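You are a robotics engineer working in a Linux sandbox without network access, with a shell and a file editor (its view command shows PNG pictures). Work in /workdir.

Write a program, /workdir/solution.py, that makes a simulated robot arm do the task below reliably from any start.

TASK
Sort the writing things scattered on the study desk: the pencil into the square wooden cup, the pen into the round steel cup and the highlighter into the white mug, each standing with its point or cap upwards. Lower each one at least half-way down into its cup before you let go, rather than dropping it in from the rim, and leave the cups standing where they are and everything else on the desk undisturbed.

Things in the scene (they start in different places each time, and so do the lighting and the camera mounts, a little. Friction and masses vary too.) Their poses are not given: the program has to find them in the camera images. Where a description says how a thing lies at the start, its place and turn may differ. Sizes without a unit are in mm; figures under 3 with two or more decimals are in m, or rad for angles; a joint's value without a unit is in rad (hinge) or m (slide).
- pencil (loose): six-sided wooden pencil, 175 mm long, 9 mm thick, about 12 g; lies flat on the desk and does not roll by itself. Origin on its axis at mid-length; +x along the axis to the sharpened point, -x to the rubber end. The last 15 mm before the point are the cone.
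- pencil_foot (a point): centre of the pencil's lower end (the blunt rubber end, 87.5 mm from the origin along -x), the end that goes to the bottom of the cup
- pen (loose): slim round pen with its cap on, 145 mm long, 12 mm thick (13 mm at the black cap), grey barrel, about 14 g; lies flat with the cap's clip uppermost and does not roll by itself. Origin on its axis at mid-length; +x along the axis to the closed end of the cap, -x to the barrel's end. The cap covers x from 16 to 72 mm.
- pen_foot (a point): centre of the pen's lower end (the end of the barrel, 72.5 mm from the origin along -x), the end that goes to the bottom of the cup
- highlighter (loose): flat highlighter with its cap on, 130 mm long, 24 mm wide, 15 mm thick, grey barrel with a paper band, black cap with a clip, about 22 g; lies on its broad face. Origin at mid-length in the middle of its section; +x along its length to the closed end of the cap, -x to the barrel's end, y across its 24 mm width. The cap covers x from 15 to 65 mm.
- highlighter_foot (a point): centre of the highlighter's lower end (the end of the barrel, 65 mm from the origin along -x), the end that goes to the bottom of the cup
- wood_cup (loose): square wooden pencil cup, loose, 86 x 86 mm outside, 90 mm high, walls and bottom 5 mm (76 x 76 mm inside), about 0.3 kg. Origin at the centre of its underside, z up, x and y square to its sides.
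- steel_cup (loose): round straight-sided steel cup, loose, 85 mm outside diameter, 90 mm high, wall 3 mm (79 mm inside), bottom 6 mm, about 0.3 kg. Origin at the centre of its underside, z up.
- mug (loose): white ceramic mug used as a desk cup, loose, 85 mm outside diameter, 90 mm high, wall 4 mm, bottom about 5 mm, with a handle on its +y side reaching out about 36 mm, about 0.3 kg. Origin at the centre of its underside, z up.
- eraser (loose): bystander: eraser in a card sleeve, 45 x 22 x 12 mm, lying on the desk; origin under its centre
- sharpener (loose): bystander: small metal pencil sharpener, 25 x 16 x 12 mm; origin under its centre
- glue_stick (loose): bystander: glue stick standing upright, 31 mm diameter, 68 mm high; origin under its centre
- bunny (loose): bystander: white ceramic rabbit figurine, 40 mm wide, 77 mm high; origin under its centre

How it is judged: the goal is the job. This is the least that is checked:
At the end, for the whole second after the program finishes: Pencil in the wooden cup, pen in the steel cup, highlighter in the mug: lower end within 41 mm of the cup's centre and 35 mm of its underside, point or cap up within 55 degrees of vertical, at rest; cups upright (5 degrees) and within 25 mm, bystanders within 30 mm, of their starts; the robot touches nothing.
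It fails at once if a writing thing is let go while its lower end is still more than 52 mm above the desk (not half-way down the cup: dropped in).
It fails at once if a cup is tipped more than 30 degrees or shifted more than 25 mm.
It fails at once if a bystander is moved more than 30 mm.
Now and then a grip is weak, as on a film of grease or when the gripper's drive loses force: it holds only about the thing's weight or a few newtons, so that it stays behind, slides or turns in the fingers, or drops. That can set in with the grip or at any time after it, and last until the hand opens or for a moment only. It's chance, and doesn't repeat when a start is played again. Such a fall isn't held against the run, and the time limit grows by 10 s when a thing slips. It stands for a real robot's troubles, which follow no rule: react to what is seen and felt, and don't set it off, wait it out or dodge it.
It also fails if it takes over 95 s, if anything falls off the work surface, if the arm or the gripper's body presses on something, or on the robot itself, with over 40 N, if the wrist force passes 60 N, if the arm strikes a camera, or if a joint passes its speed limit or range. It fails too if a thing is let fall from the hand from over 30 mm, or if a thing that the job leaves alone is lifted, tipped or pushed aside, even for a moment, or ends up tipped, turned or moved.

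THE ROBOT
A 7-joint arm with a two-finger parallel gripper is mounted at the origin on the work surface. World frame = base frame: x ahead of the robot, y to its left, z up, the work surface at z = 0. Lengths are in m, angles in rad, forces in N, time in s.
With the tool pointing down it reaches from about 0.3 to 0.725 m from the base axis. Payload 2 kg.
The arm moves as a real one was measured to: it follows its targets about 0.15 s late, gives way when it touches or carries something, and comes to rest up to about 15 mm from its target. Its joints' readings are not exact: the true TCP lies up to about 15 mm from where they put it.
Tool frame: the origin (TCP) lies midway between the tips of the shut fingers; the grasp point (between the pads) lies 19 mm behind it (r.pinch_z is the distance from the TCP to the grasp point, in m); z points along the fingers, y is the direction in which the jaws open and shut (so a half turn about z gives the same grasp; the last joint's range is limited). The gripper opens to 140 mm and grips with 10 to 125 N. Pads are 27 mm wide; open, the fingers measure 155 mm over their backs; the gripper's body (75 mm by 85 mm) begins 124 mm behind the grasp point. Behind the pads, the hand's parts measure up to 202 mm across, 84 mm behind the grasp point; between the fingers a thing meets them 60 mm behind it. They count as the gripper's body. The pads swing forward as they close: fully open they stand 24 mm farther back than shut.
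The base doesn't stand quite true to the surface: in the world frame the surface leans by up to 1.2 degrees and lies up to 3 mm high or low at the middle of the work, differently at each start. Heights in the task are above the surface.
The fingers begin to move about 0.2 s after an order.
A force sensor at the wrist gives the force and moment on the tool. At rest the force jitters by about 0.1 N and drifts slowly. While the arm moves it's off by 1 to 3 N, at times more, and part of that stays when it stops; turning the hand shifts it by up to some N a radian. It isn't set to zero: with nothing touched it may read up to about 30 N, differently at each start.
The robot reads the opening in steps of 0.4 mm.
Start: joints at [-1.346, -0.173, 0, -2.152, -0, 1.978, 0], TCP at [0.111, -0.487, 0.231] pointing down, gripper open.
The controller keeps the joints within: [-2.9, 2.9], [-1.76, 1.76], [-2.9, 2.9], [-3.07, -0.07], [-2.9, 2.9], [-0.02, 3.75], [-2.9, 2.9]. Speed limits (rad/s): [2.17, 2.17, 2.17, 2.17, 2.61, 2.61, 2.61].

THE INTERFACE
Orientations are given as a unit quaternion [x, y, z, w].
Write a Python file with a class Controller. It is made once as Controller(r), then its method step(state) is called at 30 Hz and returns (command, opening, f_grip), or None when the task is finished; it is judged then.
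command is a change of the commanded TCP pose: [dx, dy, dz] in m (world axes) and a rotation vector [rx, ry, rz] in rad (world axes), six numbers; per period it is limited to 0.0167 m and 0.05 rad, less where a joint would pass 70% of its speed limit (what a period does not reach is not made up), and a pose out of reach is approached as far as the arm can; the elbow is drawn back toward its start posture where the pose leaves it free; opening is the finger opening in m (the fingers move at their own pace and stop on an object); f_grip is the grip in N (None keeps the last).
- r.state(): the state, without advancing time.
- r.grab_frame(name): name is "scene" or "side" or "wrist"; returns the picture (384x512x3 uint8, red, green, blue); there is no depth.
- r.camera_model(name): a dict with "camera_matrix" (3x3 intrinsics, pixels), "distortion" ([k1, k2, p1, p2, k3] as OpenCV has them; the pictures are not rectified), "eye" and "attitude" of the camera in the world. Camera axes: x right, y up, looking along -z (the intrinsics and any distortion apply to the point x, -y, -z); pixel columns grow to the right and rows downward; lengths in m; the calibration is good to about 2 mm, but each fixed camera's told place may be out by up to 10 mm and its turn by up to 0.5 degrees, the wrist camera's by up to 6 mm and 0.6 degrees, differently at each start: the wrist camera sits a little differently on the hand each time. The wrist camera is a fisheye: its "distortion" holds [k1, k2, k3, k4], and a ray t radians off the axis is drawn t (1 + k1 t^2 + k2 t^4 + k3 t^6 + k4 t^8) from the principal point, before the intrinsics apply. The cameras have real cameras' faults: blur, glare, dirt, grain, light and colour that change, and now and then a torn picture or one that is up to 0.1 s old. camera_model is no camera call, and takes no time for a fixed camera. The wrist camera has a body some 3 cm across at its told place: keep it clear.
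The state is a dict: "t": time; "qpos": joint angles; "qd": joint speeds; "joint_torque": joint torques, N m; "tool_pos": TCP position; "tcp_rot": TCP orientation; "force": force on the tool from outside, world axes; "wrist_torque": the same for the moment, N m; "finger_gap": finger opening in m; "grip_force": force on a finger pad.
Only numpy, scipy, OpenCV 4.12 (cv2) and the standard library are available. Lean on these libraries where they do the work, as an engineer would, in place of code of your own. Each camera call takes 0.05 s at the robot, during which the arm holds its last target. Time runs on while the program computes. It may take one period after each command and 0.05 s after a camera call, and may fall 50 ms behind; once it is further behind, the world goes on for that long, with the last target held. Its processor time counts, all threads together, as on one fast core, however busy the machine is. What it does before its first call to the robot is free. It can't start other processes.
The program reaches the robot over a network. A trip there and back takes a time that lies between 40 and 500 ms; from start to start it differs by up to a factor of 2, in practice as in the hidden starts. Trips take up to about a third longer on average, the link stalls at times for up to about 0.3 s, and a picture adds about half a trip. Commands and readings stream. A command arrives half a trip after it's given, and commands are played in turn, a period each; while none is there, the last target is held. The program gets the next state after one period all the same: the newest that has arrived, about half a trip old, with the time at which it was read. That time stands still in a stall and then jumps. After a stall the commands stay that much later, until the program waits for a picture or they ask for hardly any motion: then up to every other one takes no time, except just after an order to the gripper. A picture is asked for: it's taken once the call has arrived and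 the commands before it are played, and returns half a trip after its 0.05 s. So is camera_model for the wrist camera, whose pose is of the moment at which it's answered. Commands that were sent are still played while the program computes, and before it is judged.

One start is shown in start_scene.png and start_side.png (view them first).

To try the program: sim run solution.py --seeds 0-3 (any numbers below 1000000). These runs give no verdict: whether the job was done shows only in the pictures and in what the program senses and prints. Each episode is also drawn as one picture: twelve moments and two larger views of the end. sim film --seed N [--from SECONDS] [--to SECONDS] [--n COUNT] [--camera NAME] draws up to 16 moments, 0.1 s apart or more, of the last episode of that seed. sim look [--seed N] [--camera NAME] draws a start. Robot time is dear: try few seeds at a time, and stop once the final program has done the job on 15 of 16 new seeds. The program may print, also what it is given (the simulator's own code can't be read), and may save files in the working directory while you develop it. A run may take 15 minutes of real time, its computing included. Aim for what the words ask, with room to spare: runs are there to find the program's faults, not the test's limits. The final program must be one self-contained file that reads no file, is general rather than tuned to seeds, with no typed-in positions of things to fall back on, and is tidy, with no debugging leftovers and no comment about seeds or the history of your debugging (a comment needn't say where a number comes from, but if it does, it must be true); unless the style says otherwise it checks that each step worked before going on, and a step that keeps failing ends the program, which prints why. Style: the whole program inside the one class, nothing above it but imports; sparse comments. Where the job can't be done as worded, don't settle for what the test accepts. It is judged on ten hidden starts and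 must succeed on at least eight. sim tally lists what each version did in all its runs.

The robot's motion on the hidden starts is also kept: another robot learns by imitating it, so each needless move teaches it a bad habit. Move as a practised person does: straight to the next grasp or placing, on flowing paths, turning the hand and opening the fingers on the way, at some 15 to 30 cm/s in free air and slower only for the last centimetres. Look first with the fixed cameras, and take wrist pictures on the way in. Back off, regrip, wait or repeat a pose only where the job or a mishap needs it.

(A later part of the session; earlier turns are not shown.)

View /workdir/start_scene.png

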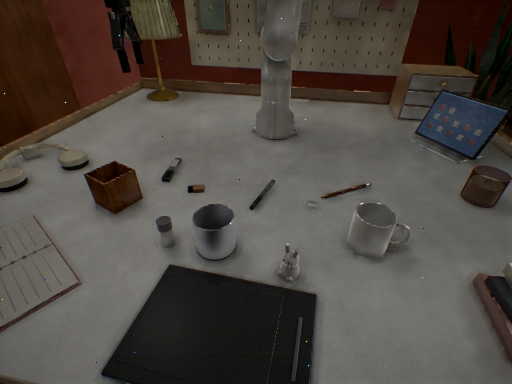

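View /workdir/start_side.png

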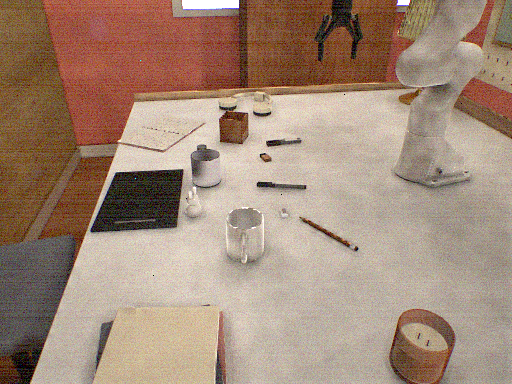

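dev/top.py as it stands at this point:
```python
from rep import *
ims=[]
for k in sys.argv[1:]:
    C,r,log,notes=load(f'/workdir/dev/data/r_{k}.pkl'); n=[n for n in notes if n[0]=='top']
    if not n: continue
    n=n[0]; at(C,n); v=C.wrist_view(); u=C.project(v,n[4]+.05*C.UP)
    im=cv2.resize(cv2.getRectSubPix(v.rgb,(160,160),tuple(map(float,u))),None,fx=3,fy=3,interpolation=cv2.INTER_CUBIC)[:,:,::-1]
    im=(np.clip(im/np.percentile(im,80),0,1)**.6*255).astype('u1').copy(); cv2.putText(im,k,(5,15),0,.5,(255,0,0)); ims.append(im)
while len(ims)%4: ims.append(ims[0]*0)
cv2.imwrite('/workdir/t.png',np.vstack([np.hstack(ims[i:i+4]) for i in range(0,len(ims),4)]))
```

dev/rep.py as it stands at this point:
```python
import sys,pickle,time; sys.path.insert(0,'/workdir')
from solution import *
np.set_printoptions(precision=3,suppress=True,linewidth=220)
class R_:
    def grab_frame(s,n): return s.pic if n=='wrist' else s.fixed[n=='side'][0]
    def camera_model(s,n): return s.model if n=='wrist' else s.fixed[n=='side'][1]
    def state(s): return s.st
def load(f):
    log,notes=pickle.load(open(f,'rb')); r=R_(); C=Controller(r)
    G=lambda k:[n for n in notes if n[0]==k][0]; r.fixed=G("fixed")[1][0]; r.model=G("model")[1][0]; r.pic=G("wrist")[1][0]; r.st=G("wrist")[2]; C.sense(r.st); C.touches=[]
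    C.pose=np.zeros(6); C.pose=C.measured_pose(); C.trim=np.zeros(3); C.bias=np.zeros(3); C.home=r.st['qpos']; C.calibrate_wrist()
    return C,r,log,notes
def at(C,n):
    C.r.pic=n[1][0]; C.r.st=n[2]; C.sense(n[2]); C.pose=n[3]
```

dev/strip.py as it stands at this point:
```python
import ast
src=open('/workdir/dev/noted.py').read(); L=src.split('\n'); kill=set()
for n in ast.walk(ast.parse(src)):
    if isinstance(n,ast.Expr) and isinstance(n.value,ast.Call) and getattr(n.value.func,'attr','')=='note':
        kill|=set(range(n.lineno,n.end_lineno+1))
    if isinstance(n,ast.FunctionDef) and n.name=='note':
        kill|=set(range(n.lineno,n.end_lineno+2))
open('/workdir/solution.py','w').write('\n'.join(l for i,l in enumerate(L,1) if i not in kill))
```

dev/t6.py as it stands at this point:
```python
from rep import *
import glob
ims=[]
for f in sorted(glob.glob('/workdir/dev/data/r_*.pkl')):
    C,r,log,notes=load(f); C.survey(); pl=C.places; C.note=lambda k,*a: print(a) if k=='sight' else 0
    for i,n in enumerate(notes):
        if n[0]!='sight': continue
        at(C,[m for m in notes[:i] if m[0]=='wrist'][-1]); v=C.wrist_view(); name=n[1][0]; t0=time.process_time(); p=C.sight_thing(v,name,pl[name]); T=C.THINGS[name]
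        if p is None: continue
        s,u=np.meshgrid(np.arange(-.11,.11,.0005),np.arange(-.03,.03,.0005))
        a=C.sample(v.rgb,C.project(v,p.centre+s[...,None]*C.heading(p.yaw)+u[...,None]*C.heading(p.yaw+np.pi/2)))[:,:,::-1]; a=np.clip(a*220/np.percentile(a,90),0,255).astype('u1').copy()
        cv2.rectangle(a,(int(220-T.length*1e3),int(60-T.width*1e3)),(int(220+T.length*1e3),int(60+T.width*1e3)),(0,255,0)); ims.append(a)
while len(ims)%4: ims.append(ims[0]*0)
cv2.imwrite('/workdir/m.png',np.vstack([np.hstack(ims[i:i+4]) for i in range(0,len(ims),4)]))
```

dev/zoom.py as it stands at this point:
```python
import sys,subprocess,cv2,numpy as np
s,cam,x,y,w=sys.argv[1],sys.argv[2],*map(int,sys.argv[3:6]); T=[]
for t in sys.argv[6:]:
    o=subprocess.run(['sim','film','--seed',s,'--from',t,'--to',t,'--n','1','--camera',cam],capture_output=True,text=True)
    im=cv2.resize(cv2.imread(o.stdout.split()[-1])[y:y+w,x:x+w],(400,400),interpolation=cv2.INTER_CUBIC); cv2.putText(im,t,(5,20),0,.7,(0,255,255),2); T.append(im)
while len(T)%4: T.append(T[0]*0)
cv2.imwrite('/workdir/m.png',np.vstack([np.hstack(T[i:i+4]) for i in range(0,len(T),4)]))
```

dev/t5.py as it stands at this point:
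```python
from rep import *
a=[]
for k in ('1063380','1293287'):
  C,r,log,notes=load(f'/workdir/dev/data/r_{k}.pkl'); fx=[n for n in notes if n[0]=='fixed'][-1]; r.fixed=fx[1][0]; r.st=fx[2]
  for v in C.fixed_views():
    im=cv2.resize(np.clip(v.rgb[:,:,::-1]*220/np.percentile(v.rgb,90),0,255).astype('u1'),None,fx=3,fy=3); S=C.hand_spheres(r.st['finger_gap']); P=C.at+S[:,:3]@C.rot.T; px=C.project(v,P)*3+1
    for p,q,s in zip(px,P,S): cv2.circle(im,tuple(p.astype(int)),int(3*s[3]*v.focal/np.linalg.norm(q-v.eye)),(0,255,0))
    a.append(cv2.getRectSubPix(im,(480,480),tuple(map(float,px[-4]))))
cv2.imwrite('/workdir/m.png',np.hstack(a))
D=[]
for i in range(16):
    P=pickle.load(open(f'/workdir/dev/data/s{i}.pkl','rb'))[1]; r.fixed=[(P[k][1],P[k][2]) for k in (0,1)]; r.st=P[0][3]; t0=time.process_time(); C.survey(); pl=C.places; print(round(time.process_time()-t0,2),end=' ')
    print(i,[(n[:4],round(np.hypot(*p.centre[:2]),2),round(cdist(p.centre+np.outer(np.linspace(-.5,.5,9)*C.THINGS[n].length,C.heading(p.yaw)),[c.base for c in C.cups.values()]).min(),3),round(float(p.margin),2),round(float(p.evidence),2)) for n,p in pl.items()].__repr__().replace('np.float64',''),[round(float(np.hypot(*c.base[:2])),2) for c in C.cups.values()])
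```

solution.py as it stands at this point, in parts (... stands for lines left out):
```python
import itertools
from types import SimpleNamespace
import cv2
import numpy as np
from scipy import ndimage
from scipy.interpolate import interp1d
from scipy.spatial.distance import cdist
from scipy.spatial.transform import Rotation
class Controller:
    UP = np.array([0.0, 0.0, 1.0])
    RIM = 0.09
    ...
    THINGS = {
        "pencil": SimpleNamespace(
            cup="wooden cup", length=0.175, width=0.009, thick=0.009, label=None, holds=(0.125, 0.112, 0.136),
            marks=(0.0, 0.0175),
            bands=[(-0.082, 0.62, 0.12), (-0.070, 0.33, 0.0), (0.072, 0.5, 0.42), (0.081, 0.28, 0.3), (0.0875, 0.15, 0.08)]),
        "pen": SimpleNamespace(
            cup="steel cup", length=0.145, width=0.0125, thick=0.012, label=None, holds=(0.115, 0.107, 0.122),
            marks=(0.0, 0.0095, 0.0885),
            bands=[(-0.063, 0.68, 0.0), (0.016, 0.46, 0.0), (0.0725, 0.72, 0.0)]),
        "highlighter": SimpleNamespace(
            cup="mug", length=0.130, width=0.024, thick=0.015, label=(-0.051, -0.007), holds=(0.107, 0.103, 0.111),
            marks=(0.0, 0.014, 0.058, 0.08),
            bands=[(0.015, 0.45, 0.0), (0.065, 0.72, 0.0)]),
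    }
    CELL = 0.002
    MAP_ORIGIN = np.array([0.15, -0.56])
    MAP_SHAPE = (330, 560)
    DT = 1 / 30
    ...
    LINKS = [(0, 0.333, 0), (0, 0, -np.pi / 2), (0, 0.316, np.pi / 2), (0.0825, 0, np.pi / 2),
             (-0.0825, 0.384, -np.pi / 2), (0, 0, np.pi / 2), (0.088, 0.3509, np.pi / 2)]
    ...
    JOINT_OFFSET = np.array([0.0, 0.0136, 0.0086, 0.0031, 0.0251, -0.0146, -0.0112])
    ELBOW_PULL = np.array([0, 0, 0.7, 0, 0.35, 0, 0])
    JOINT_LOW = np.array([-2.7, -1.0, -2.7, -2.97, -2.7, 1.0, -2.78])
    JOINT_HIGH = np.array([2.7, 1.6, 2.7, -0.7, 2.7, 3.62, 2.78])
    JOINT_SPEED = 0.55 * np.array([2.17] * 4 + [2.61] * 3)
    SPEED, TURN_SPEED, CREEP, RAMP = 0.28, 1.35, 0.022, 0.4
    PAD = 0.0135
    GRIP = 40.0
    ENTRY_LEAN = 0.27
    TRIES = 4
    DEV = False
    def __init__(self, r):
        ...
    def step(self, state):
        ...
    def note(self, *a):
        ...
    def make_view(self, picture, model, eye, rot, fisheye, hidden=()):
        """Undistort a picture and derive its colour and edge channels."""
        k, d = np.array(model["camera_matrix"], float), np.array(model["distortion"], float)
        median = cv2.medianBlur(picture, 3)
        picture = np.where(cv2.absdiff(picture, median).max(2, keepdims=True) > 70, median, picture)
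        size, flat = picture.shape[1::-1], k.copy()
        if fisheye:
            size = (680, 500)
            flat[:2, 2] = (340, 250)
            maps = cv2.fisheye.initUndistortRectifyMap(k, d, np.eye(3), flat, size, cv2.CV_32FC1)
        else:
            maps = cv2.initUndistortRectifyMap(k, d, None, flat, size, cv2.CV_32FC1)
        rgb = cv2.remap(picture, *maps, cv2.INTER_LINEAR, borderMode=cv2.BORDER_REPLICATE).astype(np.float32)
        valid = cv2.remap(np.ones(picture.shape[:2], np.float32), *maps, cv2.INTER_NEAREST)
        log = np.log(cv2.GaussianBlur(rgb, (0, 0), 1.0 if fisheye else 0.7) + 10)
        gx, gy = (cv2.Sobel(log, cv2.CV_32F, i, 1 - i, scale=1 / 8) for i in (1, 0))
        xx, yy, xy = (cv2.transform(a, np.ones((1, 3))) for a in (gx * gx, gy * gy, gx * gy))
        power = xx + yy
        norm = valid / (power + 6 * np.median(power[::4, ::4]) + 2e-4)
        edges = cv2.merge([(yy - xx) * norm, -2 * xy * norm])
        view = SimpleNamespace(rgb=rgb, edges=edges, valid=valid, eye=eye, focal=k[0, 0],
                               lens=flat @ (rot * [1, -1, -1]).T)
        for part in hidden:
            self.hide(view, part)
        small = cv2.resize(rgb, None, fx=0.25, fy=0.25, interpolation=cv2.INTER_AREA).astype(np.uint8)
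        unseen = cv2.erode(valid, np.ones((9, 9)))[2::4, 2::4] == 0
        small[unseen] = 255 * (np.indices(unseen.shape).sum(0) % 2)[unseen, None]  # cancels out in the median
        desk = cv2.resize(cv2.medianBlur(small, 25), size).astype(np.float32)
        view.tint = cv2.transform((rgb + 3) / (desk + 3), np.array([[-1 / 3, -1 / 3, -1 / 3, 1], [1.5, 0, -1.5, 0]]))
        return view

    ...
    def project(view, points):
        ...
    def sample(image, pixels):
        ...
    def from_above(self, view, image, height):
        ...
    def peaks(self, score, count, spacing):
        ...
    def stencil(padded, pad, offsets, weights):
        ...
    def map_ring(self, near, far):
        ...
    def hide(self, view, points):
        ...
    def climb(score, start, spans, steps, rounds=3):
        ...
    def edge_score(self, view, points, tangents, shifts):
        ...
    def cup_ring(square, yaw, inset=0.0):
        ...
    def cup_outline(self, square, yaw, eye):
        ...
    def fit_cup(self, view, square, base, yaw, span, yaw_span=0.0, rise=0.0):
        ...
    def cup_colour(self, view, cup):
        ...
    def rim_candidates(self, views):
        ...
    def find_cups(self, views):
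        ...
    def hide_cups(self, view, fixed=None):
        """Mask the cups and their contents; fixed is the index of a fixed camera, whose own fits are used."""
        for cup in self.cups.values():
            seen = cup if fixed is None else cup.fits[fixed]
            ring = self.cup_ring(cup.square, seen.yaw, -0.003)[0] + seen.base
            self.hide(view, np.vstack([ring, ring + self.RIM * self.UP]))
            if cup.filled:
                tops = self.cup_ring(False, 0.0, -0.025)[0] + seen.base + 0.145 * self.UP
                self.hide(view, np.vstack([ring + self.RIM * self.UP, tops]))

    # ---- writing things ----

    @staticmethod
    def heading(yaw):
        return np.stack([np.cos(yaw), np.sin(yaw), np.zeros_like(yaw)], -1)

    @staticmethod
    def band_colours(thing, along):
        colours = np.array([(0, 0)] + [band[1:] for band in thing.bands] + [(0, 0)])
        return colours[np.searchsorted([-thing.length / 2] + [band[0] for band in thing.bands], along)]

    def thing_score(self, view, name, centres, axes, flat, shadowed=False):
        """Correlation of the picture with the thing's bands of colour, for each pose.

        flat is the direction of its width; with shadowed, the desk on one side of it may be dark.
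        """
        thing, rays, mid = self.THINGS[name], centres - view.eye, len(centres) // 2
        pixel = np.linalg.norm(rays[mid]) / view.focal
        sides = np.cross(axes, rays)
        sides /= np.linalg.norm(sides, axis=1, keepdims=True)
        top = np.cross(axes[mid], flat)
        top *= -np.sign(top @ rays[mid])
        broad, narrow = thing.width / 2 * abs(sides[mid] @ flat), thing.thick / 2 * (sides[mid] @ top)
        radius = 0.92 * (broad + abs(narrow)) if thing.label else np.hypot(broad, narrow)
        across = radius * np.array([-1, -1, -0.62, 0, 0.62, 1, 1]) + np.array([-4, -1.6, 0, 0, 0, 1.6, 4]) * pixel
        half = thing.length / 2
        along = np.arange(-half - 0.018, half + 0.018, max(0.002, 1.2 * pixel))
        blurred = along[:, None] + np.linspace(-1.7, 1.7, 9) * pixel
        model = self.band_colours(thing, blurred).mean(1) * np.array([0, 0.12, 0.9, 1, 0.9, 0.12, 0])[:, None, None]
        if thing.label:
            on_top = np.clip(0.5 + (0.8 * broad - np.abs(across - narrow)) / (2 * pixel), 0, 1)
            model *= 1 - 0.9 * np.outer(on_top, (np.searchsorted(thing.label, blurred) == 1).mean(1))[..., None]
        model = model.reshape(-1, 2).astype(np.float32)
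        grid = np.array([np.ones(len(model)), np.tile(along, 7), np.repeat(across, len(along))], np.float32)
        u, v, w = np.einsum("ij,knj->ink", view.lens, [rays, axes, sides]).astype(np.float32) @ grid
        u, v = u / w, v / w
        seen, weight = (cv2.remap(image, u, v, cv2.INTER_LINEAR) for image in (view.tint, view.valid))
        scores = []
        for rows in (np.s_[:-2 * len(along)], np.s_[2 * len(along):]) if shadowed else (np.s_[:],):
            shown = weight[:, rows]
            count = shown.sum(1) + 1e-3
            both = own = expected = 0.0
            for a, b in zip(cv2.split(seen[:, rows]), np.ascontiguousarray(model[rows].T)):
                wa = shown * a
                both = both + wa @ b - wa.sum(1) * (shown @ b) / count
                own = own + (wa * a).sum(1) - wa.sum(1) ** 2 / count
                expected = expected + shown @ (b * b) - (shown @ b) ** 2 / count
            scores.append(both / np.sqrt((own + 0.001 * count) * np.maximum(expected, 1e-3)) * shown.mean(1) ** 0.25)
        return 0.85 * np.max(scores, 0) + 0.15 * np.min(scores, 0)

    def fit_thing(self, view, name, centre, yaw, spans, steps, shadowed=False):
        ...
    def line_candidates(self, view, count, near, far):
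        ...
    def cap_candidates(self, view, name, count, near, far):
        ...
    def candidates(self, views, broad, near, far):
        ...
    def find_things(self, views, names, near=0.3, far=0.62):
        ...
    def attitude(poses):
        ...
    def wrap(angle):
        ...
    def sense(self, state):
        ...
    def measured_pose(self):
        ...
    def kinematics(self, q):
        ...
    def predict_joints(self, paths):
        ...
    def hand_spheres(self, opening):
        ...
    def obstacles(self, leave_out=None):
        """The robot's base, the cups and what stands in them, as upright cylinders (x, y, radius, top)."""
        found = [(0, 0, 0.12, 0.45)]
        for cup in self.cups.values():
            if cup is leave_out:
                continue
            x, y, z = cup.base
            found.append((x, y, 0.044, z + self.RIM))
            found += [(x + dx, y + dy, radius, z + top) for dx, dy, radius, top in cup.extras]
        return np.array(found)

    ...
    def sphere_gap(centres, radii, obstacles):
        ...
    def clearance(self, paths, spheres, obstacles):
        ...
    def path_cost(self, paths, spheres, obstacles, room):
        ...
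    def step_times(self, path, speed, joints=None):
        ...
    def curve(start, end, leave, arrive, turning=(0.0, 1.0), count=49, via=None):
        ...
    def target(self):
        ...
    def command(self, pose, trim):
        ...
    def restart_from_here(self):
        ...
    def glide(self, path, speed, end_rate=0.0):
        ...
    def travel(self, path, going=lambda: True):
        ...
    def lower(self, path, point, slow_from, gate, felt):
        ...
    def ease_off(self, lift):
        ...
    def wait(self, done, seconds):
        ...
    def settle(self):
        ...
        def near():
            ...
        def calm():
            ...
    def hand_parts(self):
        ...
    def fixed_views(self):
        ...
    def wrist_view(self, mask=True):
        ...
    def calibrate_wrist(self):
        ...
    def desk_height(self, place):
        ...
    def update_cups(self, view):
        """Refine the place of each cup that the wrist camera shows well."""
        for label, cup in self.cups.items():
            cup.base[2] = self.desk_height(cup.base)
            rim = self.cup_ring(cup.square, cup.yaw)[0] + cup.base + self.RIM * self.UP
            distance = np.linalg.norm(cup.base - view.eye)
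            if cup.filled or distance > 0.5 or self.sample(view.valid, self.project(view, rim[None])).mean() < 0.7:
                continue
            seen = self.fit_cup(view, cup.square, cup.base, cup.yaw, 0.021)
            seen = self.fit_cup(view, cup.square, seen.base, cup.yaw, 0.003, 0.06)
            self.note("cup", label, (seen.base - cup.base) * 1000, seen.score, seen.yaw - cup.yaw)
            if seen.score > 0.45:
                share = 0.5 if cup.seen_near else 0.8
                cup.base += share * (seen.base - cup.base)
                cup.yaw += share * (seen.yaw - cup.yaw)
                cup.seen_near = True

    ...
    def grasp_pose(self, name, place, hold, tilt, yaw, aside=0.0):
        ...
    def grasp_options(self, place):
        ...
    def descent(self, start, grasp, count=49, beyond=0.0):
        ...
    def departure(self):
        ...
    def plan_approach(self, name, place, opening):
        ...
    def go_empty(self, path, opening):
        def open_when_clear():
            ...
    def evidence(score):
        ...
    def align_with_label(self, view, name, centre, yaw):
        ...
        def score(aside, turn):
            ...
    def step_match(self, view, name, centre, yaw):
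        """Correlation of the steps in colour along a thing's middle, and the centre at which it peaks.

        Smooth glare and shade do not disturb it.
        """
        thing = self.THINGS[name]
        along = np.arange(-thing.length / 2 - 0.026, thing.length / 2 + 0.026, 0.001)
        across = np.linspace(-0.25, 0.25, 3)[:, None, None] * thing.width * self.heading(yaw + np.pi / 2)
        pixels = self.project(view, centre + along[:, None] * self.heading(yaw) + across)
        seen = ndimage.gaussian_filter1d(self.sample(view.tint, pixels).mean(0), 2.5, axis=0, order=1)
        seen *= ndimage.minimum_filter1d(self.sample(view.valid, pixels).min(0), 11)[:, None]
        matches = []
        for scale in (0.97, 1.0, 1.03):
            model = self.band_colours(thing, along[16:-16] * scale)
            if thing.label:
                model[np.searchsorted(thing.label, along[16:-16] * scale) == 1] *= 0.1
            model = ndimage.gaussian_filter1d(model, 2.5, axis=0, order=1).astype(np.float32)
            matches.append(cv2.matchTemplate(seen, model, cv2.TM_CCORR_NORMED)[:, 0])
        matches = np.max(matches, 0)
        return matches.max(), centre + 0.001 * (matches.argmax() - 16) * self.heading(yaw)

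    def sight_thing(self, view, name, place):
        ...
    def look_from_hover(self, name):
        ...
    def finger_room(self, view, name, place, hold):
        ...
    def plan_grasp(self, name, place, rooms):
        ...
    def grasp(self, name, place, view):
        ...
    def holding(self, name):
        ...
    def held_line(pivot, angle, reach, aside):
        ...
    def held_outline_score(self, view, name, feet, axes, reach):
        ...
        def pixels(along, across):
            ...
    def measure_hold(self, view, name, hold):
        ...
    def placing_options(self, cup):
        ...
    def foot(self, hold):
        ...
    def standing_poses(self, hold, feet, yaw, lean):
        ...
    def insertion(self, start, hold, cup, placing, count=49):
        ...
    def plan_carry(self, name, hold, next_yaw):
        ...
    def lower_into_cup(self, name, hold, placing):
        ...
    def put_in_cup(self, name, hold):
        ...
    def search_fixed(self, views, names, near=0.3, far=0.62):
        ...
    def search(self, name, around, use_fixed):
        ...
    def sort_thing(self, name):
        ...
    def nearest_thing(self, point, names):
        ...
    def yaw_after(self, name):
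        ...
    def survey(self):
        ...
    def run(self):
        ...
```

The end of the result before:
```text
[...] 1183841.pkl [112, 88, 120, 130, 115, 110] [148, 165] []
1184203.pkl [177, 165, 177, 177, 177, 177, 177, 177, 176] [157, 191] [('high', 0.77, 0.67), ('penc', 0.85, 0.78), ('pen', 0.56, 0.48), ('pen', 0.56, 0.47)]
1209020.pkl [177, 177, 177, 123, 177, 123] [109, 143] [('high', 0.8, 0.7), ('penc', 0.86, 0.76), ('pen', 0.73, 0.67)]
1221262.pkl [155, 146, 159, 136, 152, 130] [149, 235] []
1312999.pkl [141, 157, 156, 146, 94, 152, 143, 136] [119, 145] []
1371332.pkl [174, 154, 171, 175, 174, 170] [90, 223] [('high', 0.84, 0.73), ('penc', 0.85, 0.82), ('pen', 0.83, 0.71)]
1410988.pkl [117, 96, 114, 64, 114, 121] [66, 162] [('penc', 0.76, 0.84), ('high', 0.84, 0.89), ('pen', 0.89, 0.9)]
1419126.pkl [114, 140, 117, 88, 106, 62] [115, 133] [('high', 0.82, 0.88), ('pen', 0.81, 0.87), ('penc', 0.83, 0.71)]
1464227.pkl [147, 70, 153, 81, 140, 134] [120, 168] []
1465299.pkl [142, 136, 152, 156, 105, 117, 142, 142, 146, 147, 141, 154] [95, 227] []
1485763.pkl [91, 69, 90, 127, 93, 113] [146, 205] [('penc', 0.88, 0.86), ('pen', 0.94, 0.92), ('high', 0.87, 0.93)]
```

```bash
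cd /workdir/dev; cat rep.py; cat > t7.py <<'EOF'
from rep import *
import glob
for k in ('1184203','1209020','1371332','1419126'):
    C,r,log,notes=load(f'/workdir/dev/data/r_{k}.pkl'); C.survey(); pl=dict(C.places)
    for i,n in enumerate(notes):
        if n[0]!='approach': continue
        name=n[1][0]; w=[m for m in notes[i:] if m[0]=='wrist'][0]; at(C,w); out=[]
        pic=w[1][0]; top=np.percentile(pic.reshape(-1,3),99,axis=0); washed=(pic>top-3).all(2).mean()
        for var in range(5):
            v=C.wrist_view(); bc=Controller.band_colours; C.band_colours=bc
            if var:
                d,o=v.tint[...,0],v.tint[...,1]
                if var in(2,4): d=d+o/3
                if var in(3,4): d=np.sqrt(np.maximum(d,0)+.01)-.1
                v.tint=np.dstack([d,0*d]); C.band_colours=lambda t,a:bc(t,a)@np.array([[1,0],[(var in(2,4))/3,0]])
            q=[]; C.note=lambda k,*a:q.append((k,a))
            p=C.sight_thing(v,name,pl[name]); out.append('%.2f %.2f %s'%(q[0][1][1],q[0][1][2],'' if p is None else '%5.1f %5.1f m%.1f'%(*(p.centre-pl[name].centre)[:2]*1e3,(p.margin*np.cos(p.yaw-pl[name].yaw)-pl[name].margin))))
        print(k,name[:4].ljust(4),'%.2f'%washed,' | '.join(o.ljust(27) for o in out))
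EOF
sed -i 's/from solution import/from noted import/' rep.py; python3 t7.py
```

```text
import sys,pickle,time; sys.path.insert(0,'/workdir')
from solution import *
np.set_printoptions(precision=3,suppress=True,linewidth=220)
class R_:
    def grab_frame(s,n): return s.pic if n=='wrist' else s.fixed[n=='side'][0]
    def camera_model(s,n): return s.model if n=='wrist' else s.fixed[n=='side'][1]
    def state(s): return s.st
def load(f):
    log,notes=pickle.load(open(f,'rb')); r=R_(); C=Controller(r)
    G=lambda k:[n for n in notes if n[0]==k][0]; r.fixed=G("fixed")[1][0]; r.model=G("model")[1][0]; r.pic=G("wrist")[1][0]; r.st=G("wrist")[2]; C.sense(r.st); C.touches=[]
    C.pose=np.zeros(6); C.pose=C.measured_pose(); C.trim=np.zeros(3); C.bias=np.zeros(3); C.home=r.st['qpos']; C.calibrate_wrist()
    return C,r,log,notes
def at(C,n):
    C.r.pic=n[1][0]; C.r.st=n[2]; C.sense(n[2]); C.pose=n[3]
1184203 high 0.64 0.77 0.67 -11.9   1.0 m2.8  | 0.89 0.83 -11.8   1.4 m4.2  | 0.88 0.86 -11.8   1.4 m3.9  | 0.89 0.90 -11.7   1.3 m4.0  | 0.87 0.85 -10.7   1.1 m3.5 
1184203 penc 0.61 0.85 0.77  -6.0  -6.8 m1.5  | 0.90 0.87  -6.3  -8.0 m1.8  | 0.95 0.91  -6.6  -7.7 m2.5  | 0.93 0.90  -6.3  -8.0 m1.8  | 0.95 0.92  -6.3  -8.0 m2.1 
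1184203 pen  0.65 0.56 0.47                   | 0.88 0.78 -13.6  -7.6 m2.0  | 0.90 0.81 -13.6  -7.6 m2.0  | 0.91 0.83 -13.6  -7.6 m1.8  | 0.92 0.85 -13.2  -8.6 m1.7 
1209020 high 0.61 0.80 0.70  -6.9  -1.1 m3.5  | 0.84 0.72  -6.9  -1.1 m3.8  | 0.84 0.71  -7.2  -1.0 m3.7  | 0.85 0.77  -6.9  -1.0 m3.9  | 0.84 0.76  -7.3  -0.9 m3.7 
1209020 penc 0.56 0.86 0.77  -6.0   2.1 m1.2  | 0.89 0.76  -4.4 -12.8 m1.1  | 0.93 0.80  -6.4   2.1 m1.3  | 0.91 0.79  -6.7   2.0 m0.9  | 0.93 0.86  -6.4   2.1 m1.6 
1209020 pen  0.50 0.73 0.68  -1.6   2.6 m1.2  | 0.93 0.92  -3.0   1.4 m2.9  | 0.94 0.94  -3.0   1.4 m2.9  | 0.94 0.96  -3.0   1.4 m2.5  | 0.94 0.97  -3.3   1.2 m2.3 
1371332 high 0.17 0.84 0.73  -1.3   9.6 m3.6  | 0.85 0.73  -1.3   9.6 m3.7  | 0.84 0.74  -1.3   9.6 m3.6  | 0.84 0.78  -0.3  10.7 m3.5  | 0.83 0.78  -0.3  10.7 m3.3 
1371332 penc 0.13 0.85 0.82   4.8  -1.3 m1.3  | 0.91 0.77   5.8  -1.8 m-0.6 | 0.92 0.81   5.1  -1.5 m0.2  | 0.91 0.78   5.7  -2.9 m-0.7 | 0.90 0.77   5.5  -1.7 m0.0 
1371332 pen  0.10 0.83 0.71  -4.2  -1.1 m1.9  | 0.87 0.77  -4.2  -1.0 m2.2  | 0.88 0.78  -4.2  -1.0 m2.2  | 0.90 0.76  -4.3  -1.1 m2.1  | 0.90 0.76  -4.2  -1.1 m2.0 
1419126 high 0.01 0.82 0.87  -1.6  11.2 m3.5  | 0.84 0.90  -1.6  11.2 m3.7  | 0.83 0.90  -1.6  11.2 m3.5  | 0.78 0.86  -1.6  11.2 m2.6  | 0.78 0.86  -1.6  11.2 m2.5 
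1419126 pen  0.02 0.81 0.88  -7.2   6.2 m0.8  | 0.86 0.96  -7.2   6.2 m1.1  | 0.86 0.97  -7.2   6.2 m1.1  | 0.83 0.93  -7.2   7.3 m0.5  | 0.83 0.93  -7.2   7.3 m0.5 
1419126 penc 0.02 0.83 0.71   1.1   6.0 m0.9  | 0.90 0.78   1.9   5.3 m0.9  | 0.88 0.78   1.1   6.0 m0.8  | 0.88 0.77   0.7   4.9 m0.9  | 0.87 0.78   0.7   4.9 m1.0
```

```bash
cd /workdir/dev; cat > e3.py <<'EOF'
s=open('/workdir/dev/noted.py').read()
def rep(a,b):
    global s
    assert s.count(a)==1,(s.count(a),a)
    s=s.replace(a,b)
rep('''        view.tint = cv2.transform((rgb + 3) / (desk + 3), np.array([[-1 / 3, -1 / 3, -1 / 3, 1], [1.5, 0, -1.5, 0]]))
''','''        # where the desk is overexposed, colours against it are false: count them as darkness
        coarse = picture[::4, ::4]
        washed = min((coarse > np.percentile(coarse, 99, axis=(0, 1)) - 3).any(2).mean() / 0.45, 1.0)
        view.mix = np.array([[1, washed / 3], [0, 1 - washed]])
        view.tint = cv2.transform((rgb + 3) / (desk + 3), view.mix @ [[-1 / 3, -1 / 3, -1 / 3, 1], [1.5, 0, -1.5, 0]])
''')
rep('''    def band_colours(thing, along):
        colours = np.array([(0, 0)] + [band[1:] for band in thing.bands] + [(0, 0)])
''','''    def band_colours(view, thing, along):
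        colours = np.array([(0, 0)] + [band[1:] for band in thing.bands] + [(0, 0)]) @ view.mix.T
''')
rep('''        model = self.band_colours(thing, blurred).mean(1) * np.array([0, 0.12, 0.9, 1, 0.9, 0.12, 0])[:, None, None]
''','''        model = np.multiply.outer([0, 0.12, 0.9, 1, 0.9, 0.12, 0], self.band_colours(view, thing, blurred).mean(1))
''')
rep('self.band_colours(thing, along[16','self.band_colours(view, thing, along[16')
open('/workdir/dev/noted.py','w').write(s)
EOF
python3 e3.py; sed -i 's/from solution import \*/from noted import */' rep.py; cat > t8.py <<'EOF'
from rep import *
import glob
ims=[]
for f in sorted(glob.glob('/workdir/dev/data/r_*.pkl')):
    C,r,log,notes=load(f); fv=C.fixed_views(); C.survey(); pl=dict(C.places); print(f[-11:-4],'fixed mix',[round(1-v.mix[1,1],2) for v in fv]); done=set()
    for i,n in enumerate(notes):
        if n[0]=='approach' and n[1][0] not in done:
            name=n[1][0]; done.add(name); w=[m for m in notes[i:] if m[0]=='wrist'][0]; at(C,w); v=C.wrist_view(); q=[]; C.note=lambda k,*a:q.append((k,a))
            p=C.sight_thing(v,name,pl[name]); print('    ',name[:4].ljust(4),'w%.2f'%(1-v.mix[1,1]),'%.2f %.2f'%q[0][1][1:],p and ((p.centre-pl[name].centre)[:2]*1e3).round(), p and 'm%.1f'%(p.margin*np.cos(p.yaw-pl[name].yaw)))
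        if n[0]=='hold':
            lab=C.THINGS[n[1][0]].cup; cup=C.cups[lab]; w=[m for m in notes[:i] if m[0]=='wrist'][-1]; at(C,w); v=C.wrist_view()
            s=C.fit_cup(v,cup.square,cup.base,cup.yaw,.021); s=C.fit_cup(v,cup.square,s.base,cup.yaw,.003,.06); print('        ',lab,((s.base-cup.base)[:2]*1e3).round(),'%.2f'%s.score)
            if s.score<.5:
                im=np.clip(v.rgb[...,::-1]*220/np.percentile(v.rgb,95),0,255).astype('u1'); p0=C.project(v,s.base+[0,0,.055])-80
                im=cv2.warpAffine(im,np.array([[2.5,0,-2.5*p0[0]],[0,2.5,-2.5*p0[1]]],float),(400,400))
                for p in C.project(v,C.cup_outline(cup.square,s.yaw,v.eye-s.base)[0]+s.base): cv2.circle(im,tuple(((p-p0)*2.5).astype(int).tolist()),1,(0,0,255),-1)
                cv2.putText(im,'%s %.2f'%(f[-11:-4],s.score),(5,20),0,.6,(255,0,0),2); ims.append(im)
while len(ims)%4: ims.append(ims[0]*0)
cv2.imwrite('/workdir/m.png',np.vstack([np.hstack(ims[i:i+4]) for i in range(0,len(ims),4)]))
EOF
python3 t8.py
```

View /workdir/m.png

```text
1087794 fixed mix [np.float64(0.09), np.float64(0.81)]
     penc w0.04 0.80 0.89 [ -6. -22.] m2.5
         wooden cup [2. 5.] 0.67
     high w0.06 0.85 0.82 [3. 7.] m7.3
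         mug [2. 1.] 0.49
     pen  w0.14 0.93 0.88 [-3. -5.] m4.6
         steel cup [-4. -3.] 0.53
1106848 fixed mix [np.float64(0.06), np.float64(0.11)]
     penc w0.04 0.87 0.79 [11.  3.] m1.7
         wooden cup [3. 4.] 0.66
     pen  w0.04 0.90 0.83 [9. 3.] m2.9
         steel cup [9. 0.] 0.84
     high w0.08 0.89 0.90 [9. 3.] m5.6
         mug [ 4. -1.] 0.50
1179024 fixed mix [np.float64(0.08), np.float64(0.13)]
     pen  w0.07 0.90 0.96 [-1. 13.] m2.8
         steel cup [ 2. 13.] 0.61
     penc w0.05 0.89 0.94 [-4.  5.] m3.3
         wooden cup [-7.  4.] 0.71
     high w0.06 0.86 0.81 [-10.  -3.] m6.2
         mug [1. 8.] 0.50
1183841 fixed mix [np.float64(0.05), np.float64(0.1)]
     high w0.16 0.86 0.82 [-11.  -6.] m5.4
         mug [-1.  2.] 0.54
     penc w0.16 0.92 0.92 [-3.  3.] m2.9
         wooden cup [-1.  4.] 0.69
     pen  w0.04 0.88 0.74 [-8. -8.] m2.7
         steel cup [-1.  3.] 0.74
1184203 fixed mix [np.float64(0.05), np.float64(0.06)]
     high w1.00 0.89 0.86 [-12.   1.] m6.0
         mug [ -7. -10.] 0.26
     penc w1.00 0.95 0.92 [-6. -7.] m3.3
         wooden cup [-11.  -8.] 0.50
     pen  w1.00 0.90 0.81 [-14.  -8.] m4.0
1209020 fixed mix [np.float64(0.05), np.float64(0.09)]
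     high w1.00 0.85 0.81 [-7. -1.] m6.2
         mug [-4. -1.] 0.14
     penc w1.00 0.93 0.80 [-6.  2.] m1.9
         wooden cup [4. 5.] 0.73
     pen  w1.00 0.94 0.94 [-3.  1.] m4.4
         steel cup [2. 4.] 0.70
1221262 fixed mix [np.float64(0.04), np.float64(0.27)]
     penc w0.13 0.79 0.70 [-2.  0.] m1.5
         wooden cup [-1.  5.] 0.59
     pen  w0.05 0.78 0.79 [-2.  1.] m0.2
         steel cup [0. 2.] 0.60
     high w0.19 0.83 0.82 [ 4. -1.] m3.5
         mug [3. 1.] 0.46
1312999 fixed mix [np.float64(0.06), np.float64(0.05)]
     penc w0.06 0.87 0.54 [ -3. -22.] m1.2
         wooden cup [ -4. -15.] 0.77
         wooden cup [ -4. -14.] 0.73
     high w0.06 0.84 0.77 [-4. -8.] m6.2
         mug [-7. -5.] 0.44
     pen  w0.13 0.90 0.74 [  3. -14.] m4.5
         steel cup [ 4. -8.] 0.75
         steel cup [  4. -17.] 0.70
1371332 fixed mix [np.float64(0.07), np.float64(0.09)]
     high w1.00 0.84 0.73 [-1. 10.] m6.2
         mug [-1. -3.] 0.33
     penc w1.00 0.92 0.80 [ 5. -2.] m0.9
         wooden cup [7. 5.] 0.74
     pen  w1.00 0.88 0.78 [-4. -1.] m3.7
         steel cup [5. 4.] 0.72
1410988 fixed mix [np.float64(0.09), np.float64(0.05)]
     penc w0.05 0.75 0.87 [8. 2.] m2.2
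         wooden cup [ 4. -5.] 0.76
     high w0.05 0.84 0.89 [8. 0.] m5.7
         mug [ 4. -2.] 0.53
     pen  w0.07 0.90 0.92 [-7.  1.] m3.5
         steel cup [-3. -5.] 0.68
1419126 fixed mix [np.float64(0.06), np.float64(0.08)]
     high w0.05 0.82 0.87 [-2. 10.] m6.2
         mug [4. 5.] 0.41
     pen  w0.13 0.82 0.90 [-7.  6.] m2.5
         steel cup [-1.  8.] 0.65
     penc w0.11 0.84 0.72 [3. 5.] m1.3
         wooden cup [3. 6.] 0.54
1464227 fixed mix [np.float64(0.05), np.float64(0.09)]
     pen  w0.35 0.90 0.94 [17. 10.] m2.9
         steel cup [15.  7.] 0.71
     penc w0.24 0.90 0.84 [14.  7.] m3.2
         wooden cup [10.  2.] 0.68
     high w0.17 0.88 0.91 [16. -1.] m5.2
         mug [11.  3.] 0.61
1465299 fixed mix [np.float64(0.1), np.float64(0.23)]
     pen  w0.05 0.89 0.84 [-0.  5.] m2.4
         steel cup [-5. 10.] 0.80
         steel cup [-6. 15.] 0.79
     penc w0.06 0.86 0.70 [-7.  2.] m1.4
         wooden cup [-10.   9.] 0.72
     high w0.06 0.83 0.94 [-9.  5.] m4.7
         mug [-1.  7.] 0.43
1485763 fixed mix [np.float64(0.06), np.float64(0.08)]
     penc w0.06 0.88 0.86 [8. 2.] m3.0
         wooden cup [ 7. -6.] 0.55
     pen  w0.23 0.95 0.92 [3. 2.] m3.6
         steel cup [ 1. -2.] 0.72
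     high w0.09 0.88 0.94 [ 2. 10.] m4.7
         mug [ 0. -2.] 0.36
```

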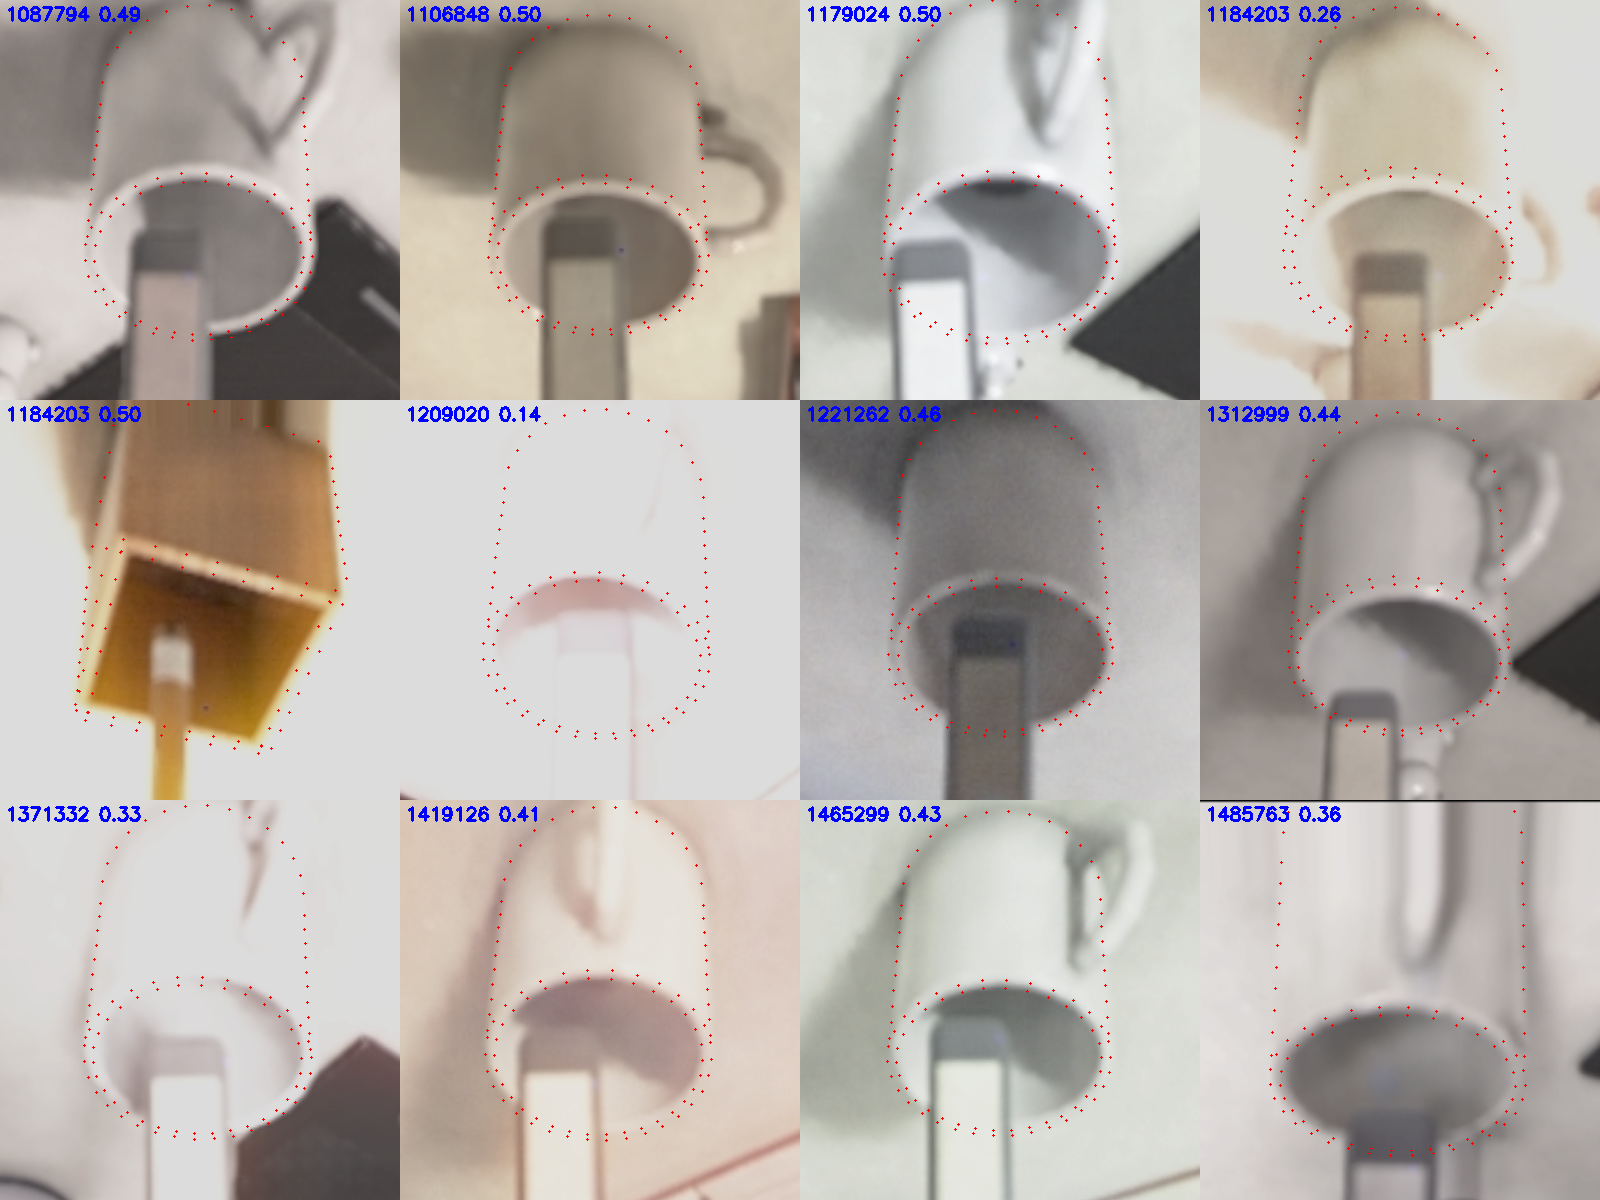

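```bash
cd /workdir/dev; cat > e4.py <<'EOF'
s=open('/workdir/dev/noted.py').read()
def rep(a,b):
    global s
    assert s.count(a)==1,(s.count(a),a)
    s=s.replace(a,b)
rep('''            if seen.score > 0.45:
                share = 0.5 if cup.seen_near else 0.8
                cup.base += share * (seen.base - cup.base)
                cup.yaw += share * (seen.yaw - cup.yaw)
                cup.seen_near = True
''','''            share = np.interp(seen.score, (0.1, 0.42), (0.0, 0.5 if cup.seen_near else 0.8))
            cup.base += share * (seen.base - cup.base)
            cup.yaw += share * (seen.yaw - cup.yaw)
            cup.seen_near |= seen.score > 0.42
''')
rep('''        for label, cup in self.cups.items():
            cup.base[2]''','''        for cup in self.cups.values():
            cup.base[2]''')
rep('self.note("cup", label,','self.note("cup", [k for k in self.cups if self.cups[k] is cup][0],')
open('/workdir/dev/noted.py','w').write(s)
EOF
python3 e4.py; cat > t9.py <<'EOF'
from rep import *
import v11,glob
C,r,log,notes=load('/workdir/dev/data/r_1221262.pkl'); O=v11.Controller(r)
S=[]
for i in range(16):
    P=pickle.load(open(f'/workdir/dev/data/s{i}.pkl','rb'))[1]; S.append((i,[(P[k][1],P[k][2]) for k in (0,1)],P[0][3]))
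for f in sorted(glob.glob('/workdir/dev/data/r_*.pkl')):
    n=[n for n in pickle.load(open(f,'rb'))[1] if n[0]=='fixed'][0]; S.append((f[-11:-4],n[1][0],n[2]))
for i,r.fixed,r.st in S:
    w=[round(float(1-v.mix[1,1]),2) for v in C.fixed_views()]; C.survey(); O.survey()
    print(i,w,' | '.join('%s d%.0f c%.0f m%.1f/%.1f e%.1f/%.1f'%(n[:4],np.linalg.norm(p.centre-o.centre)*1e3,np.cos(p.yaw-o.yaw),p.margin,o.margin,p.evidence,o.evidence) for (n,p),o in zip(C.places.items(),O.places.values())))
C,r,log,notes=load('/workdir/dev/data/r_1221262.pkl'); C.survey()
i=[i for i,n in enumerate(notes) if n[0]=='approach' and n[1][0]=='pen'][0]; w=[m for m in notes[i:] if m[0]=='wrist'][0]; at(C,w); C.note=lambda k,*a: print(a) if k=='sight' else 0
C.sight_thing(C.wrist_view(),'pen',C.places['pen']); cv2.imwrite('/workdir/m.png',cv2.resize(w[1][0][...,::-1],None,fx=2,fy=2))
EOF
python3 t9.py
```

View /workdir/m.png

```text
0 [0.04, 0.1] penc d0 c1 m0.7/0.7 e4.1/4.1 | pen d1 c1 m1.0/1.0 e3.7/3.6 | high d0 c1 m2.0/2.0 e2.4/2.3
1 [0.07, 0.05] penc d1 c1 m1.4/1.4 e5.7/5.6 | pen d0 c1 m0.8/0.8 e2.6/2.5 | high d0 c1 m1.8/1.8 e2.4/2.4
2 [0.06, 0.1] penc d0 c1 m0.8/0.8 e4.6/4.6 | pen d0 c1 m0.8/0.8 e2.9/2.8 | high d0 c1 m2.1/2.0 e3.0/2.9
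3 [0.05, 0.1] penc d0 c1 m0.5/0.5 e4.0/4.0 | pen d0 c1 m1.4/1.3 e3.1/3.0 | high d0 c1 m1.4/1.4 e2.8/2.7
4 [0.05, 0.09] penc d0 c1 m0.4/0.4 e3.7/3.6 | pen d1 c1 m0.8/0.8 e2.7/2.5 | high d1 c1 m1.2/1.1 e2.0/1.9
5 [0.09, 0.81] penc d2 c1 m0.4/0.5 e4.0/3.6 | pen d2 c1 m2.3/1.9 e4.9/4.5 | high d0 c1 m3.8/3.5 e4.4/4.1
6 [0.04, 0.27] penc d1 c1 m0.7/0.8 e4.9/4.8 | pen d0 c1 m0.4/0.3 e1.9/1.7 | high d1 c1 m1.1/0.8 e1.9/1.6
7 [0.1, 0.43] penc d0 c1 m0.1/0.1 e4.0/3.6 | pen d7 c1 m1.0/0.7 e3.2/2.5 | high d3 c1 m2.2/1.9 e2.9/2.5
8 [0.1, 0.09] penc d0 c1 m0.7/0.7 e3.2/3.2 | pen d0 c1 m1.2/1.1 e3.3/3.2 | high d0 c1 m3.4/3.3 e4.1/4.1
9 [0.05, 0.07] penc d0 c1 m1.2/1.2 e5.0/5.0 | pen d0 c1 m1.3/1.3 e2.8/2.8 | high d0 c1 m2.7/2.7 e3.1/3.1
10 [0.06, 0.05] penc d0 c1 m0.9/0.9 e4.5/4.5 | pen d0 c1 m2.1/2.1 e4.8/4.8 | high d0 c1 m2.7/2.7 e3.3/3.3
11 [0.1, 0.23] penc d0 c1 m0.5/0.6 e3.6/3.6 | pen d0 c1 m0.9/0.8 e3.4/3.2 | high d0 c1 m1.9/1.7 e2.7/2.4
12 [0.05, 0.07] penc d1 c1 m0.4/0.4 e2.4/2.4 | pen d0 c1 m1.2/1.1 e3.8/3.8 | high d0 c1 m2.9/2.9 e3.7/3.7
13 [0.07, 0.14] penc d1 c1 m0.4/0.5 e3.0/3.0 | pen d1 c1 m1.0/0.9 e3.2/3.0 | high d1 c1 m1.6/1.5 e3.0/2.9
14 [0.05, 0.68] penc d1 c1 m0.8/1.0 e4.8/4.3 | pen d0 c1 m1.5/1.4 e4.2/4.1 | high d0 c1 m3.4/3.3 e3.9/3.8
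15 [0.1, 0.03] penc d0 c1 m0.8/0.8 e3.6/3.5 | pen d0 c1 m1.8/1.8 e4.3/4.2 | high d0 c1 m2.9/2.9 e3.8/3.7
1087794 [0.09, 0.81] penc d2 c1 m0.4/0.5 e4.0/3.6 | pen d2 c1 m2.3/1.9 e4.9/4.5 | high d0 c1 m3.8/3.5 e4.4/4.1
1106848 [0.06, 0.11] penc d1 c1 m0.5/0.5 e3.5/3.3 | pen d0 c1 m1.1/1.0 e3.4/3.3 | high d0 c1 m1.4/1.3 e2.2/2.1
1179024 [0.08, 0.13] penc d0 c1 m0.8/0.9 e5.2/5.1 | pen d1 c1 m1.1/1.0 e3.4/3.3 | high d0 c1 m2.4/2.2 e2.9/2.7
1183841 [0.05, 0.1] penc d0 c1 m0.5/0.5 e4.0/4.0 | pen d0 c1 m1.4/1.3 e3.1/3.0 | high d0 c1 m1.4/1.4 e2.8/2.7
1184203 [0.05, 0.06] penc d1 c1 m0.8/0.8 e3.5/3.5 | pen d0 c1 m1.9/1.9 e4.0/3.9 | high d0 c1 m2.1/2.1 e3.3/3.2
1209020 [0.05, 0.09] penc d0 c1 m0.6/0.6 e4.2/4.2 | pen d0 c1 m1.5/1.4 e3.6/3.5 | high d1 c1 m2.5/2.5 e3.1/3.1
1221262 [0.04, 0.27] penc d1 c1 m0.7/0.8 e4.9/4.8 | pen d0 c1 m0.4/0.3 e1.9/1.7 | high d1 c1 m1.1/0.8 e1.9/1.6
1312999 [0.06, 0.05] penc d0 c1 m0.9/0.9 e4.5/4.5 | pen d0 c1 m2.1/2.1 e4.8/4.8 | high d0 c1 m2.7/2.7 e3.3/3.3
1371332 [0.07, 0.09] penc d0 c1 m0.8/0.8 e3.9/3.8 | pen d0 c1 m1.5/1.4 e3.8/3.7 | high d1 c1 m2.6/2.6 e3.7/3.6
1410988 [0.09, 0.05] penc d0 c1 m0.3/0.3 e3.1/3.1 | pen d0 c1 m2.0/2.0 e4.2/4.2 | high d0 c1 m2.9/2.9 e3.7/3.7
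1419126 [0.06, 0.08] penc d2 c1 m0.4/0.4 e2.7/2.6 | pen d0 c1 m1.6/1.6 e3.7/3.7 | high d0 c1 m2.8/2.2 e3.5/3.4
1464227 [0.05, 0.09] penc d0 c1 m0.4/0.4 e3.7/3.6 | pen d1 c1 m0.8/0.8 e2.7/2.5 | high d1 c1 m1.2/1.1 e2.0/1.9
1465299 [0.1, 0.23] penc d0 c1 m0.5/0.6 e3.6/3.6 | pen d0 c1 m0.9/0.8 e3.4/3.2 | high d0 c1 m1.9/1.7 e2.7/2.4
1485763 [0.06, 0.08] penc d0 c1 m0.6/0.6 e3.1/3.1 | pen d0 c1 m1.0/1.0 e3.3/3.2 | high d0 c1 m1.0/1.0 e1.6/1.5
('pen', array([-1.803,  1.146,  0.   ]), np.float64(-0.026250000000000107), np.float32(0.756246), np.float32(0.776868), (np.float32(0.79370266), np.float32(0.7936695)), np.float32(0.39195466))
```

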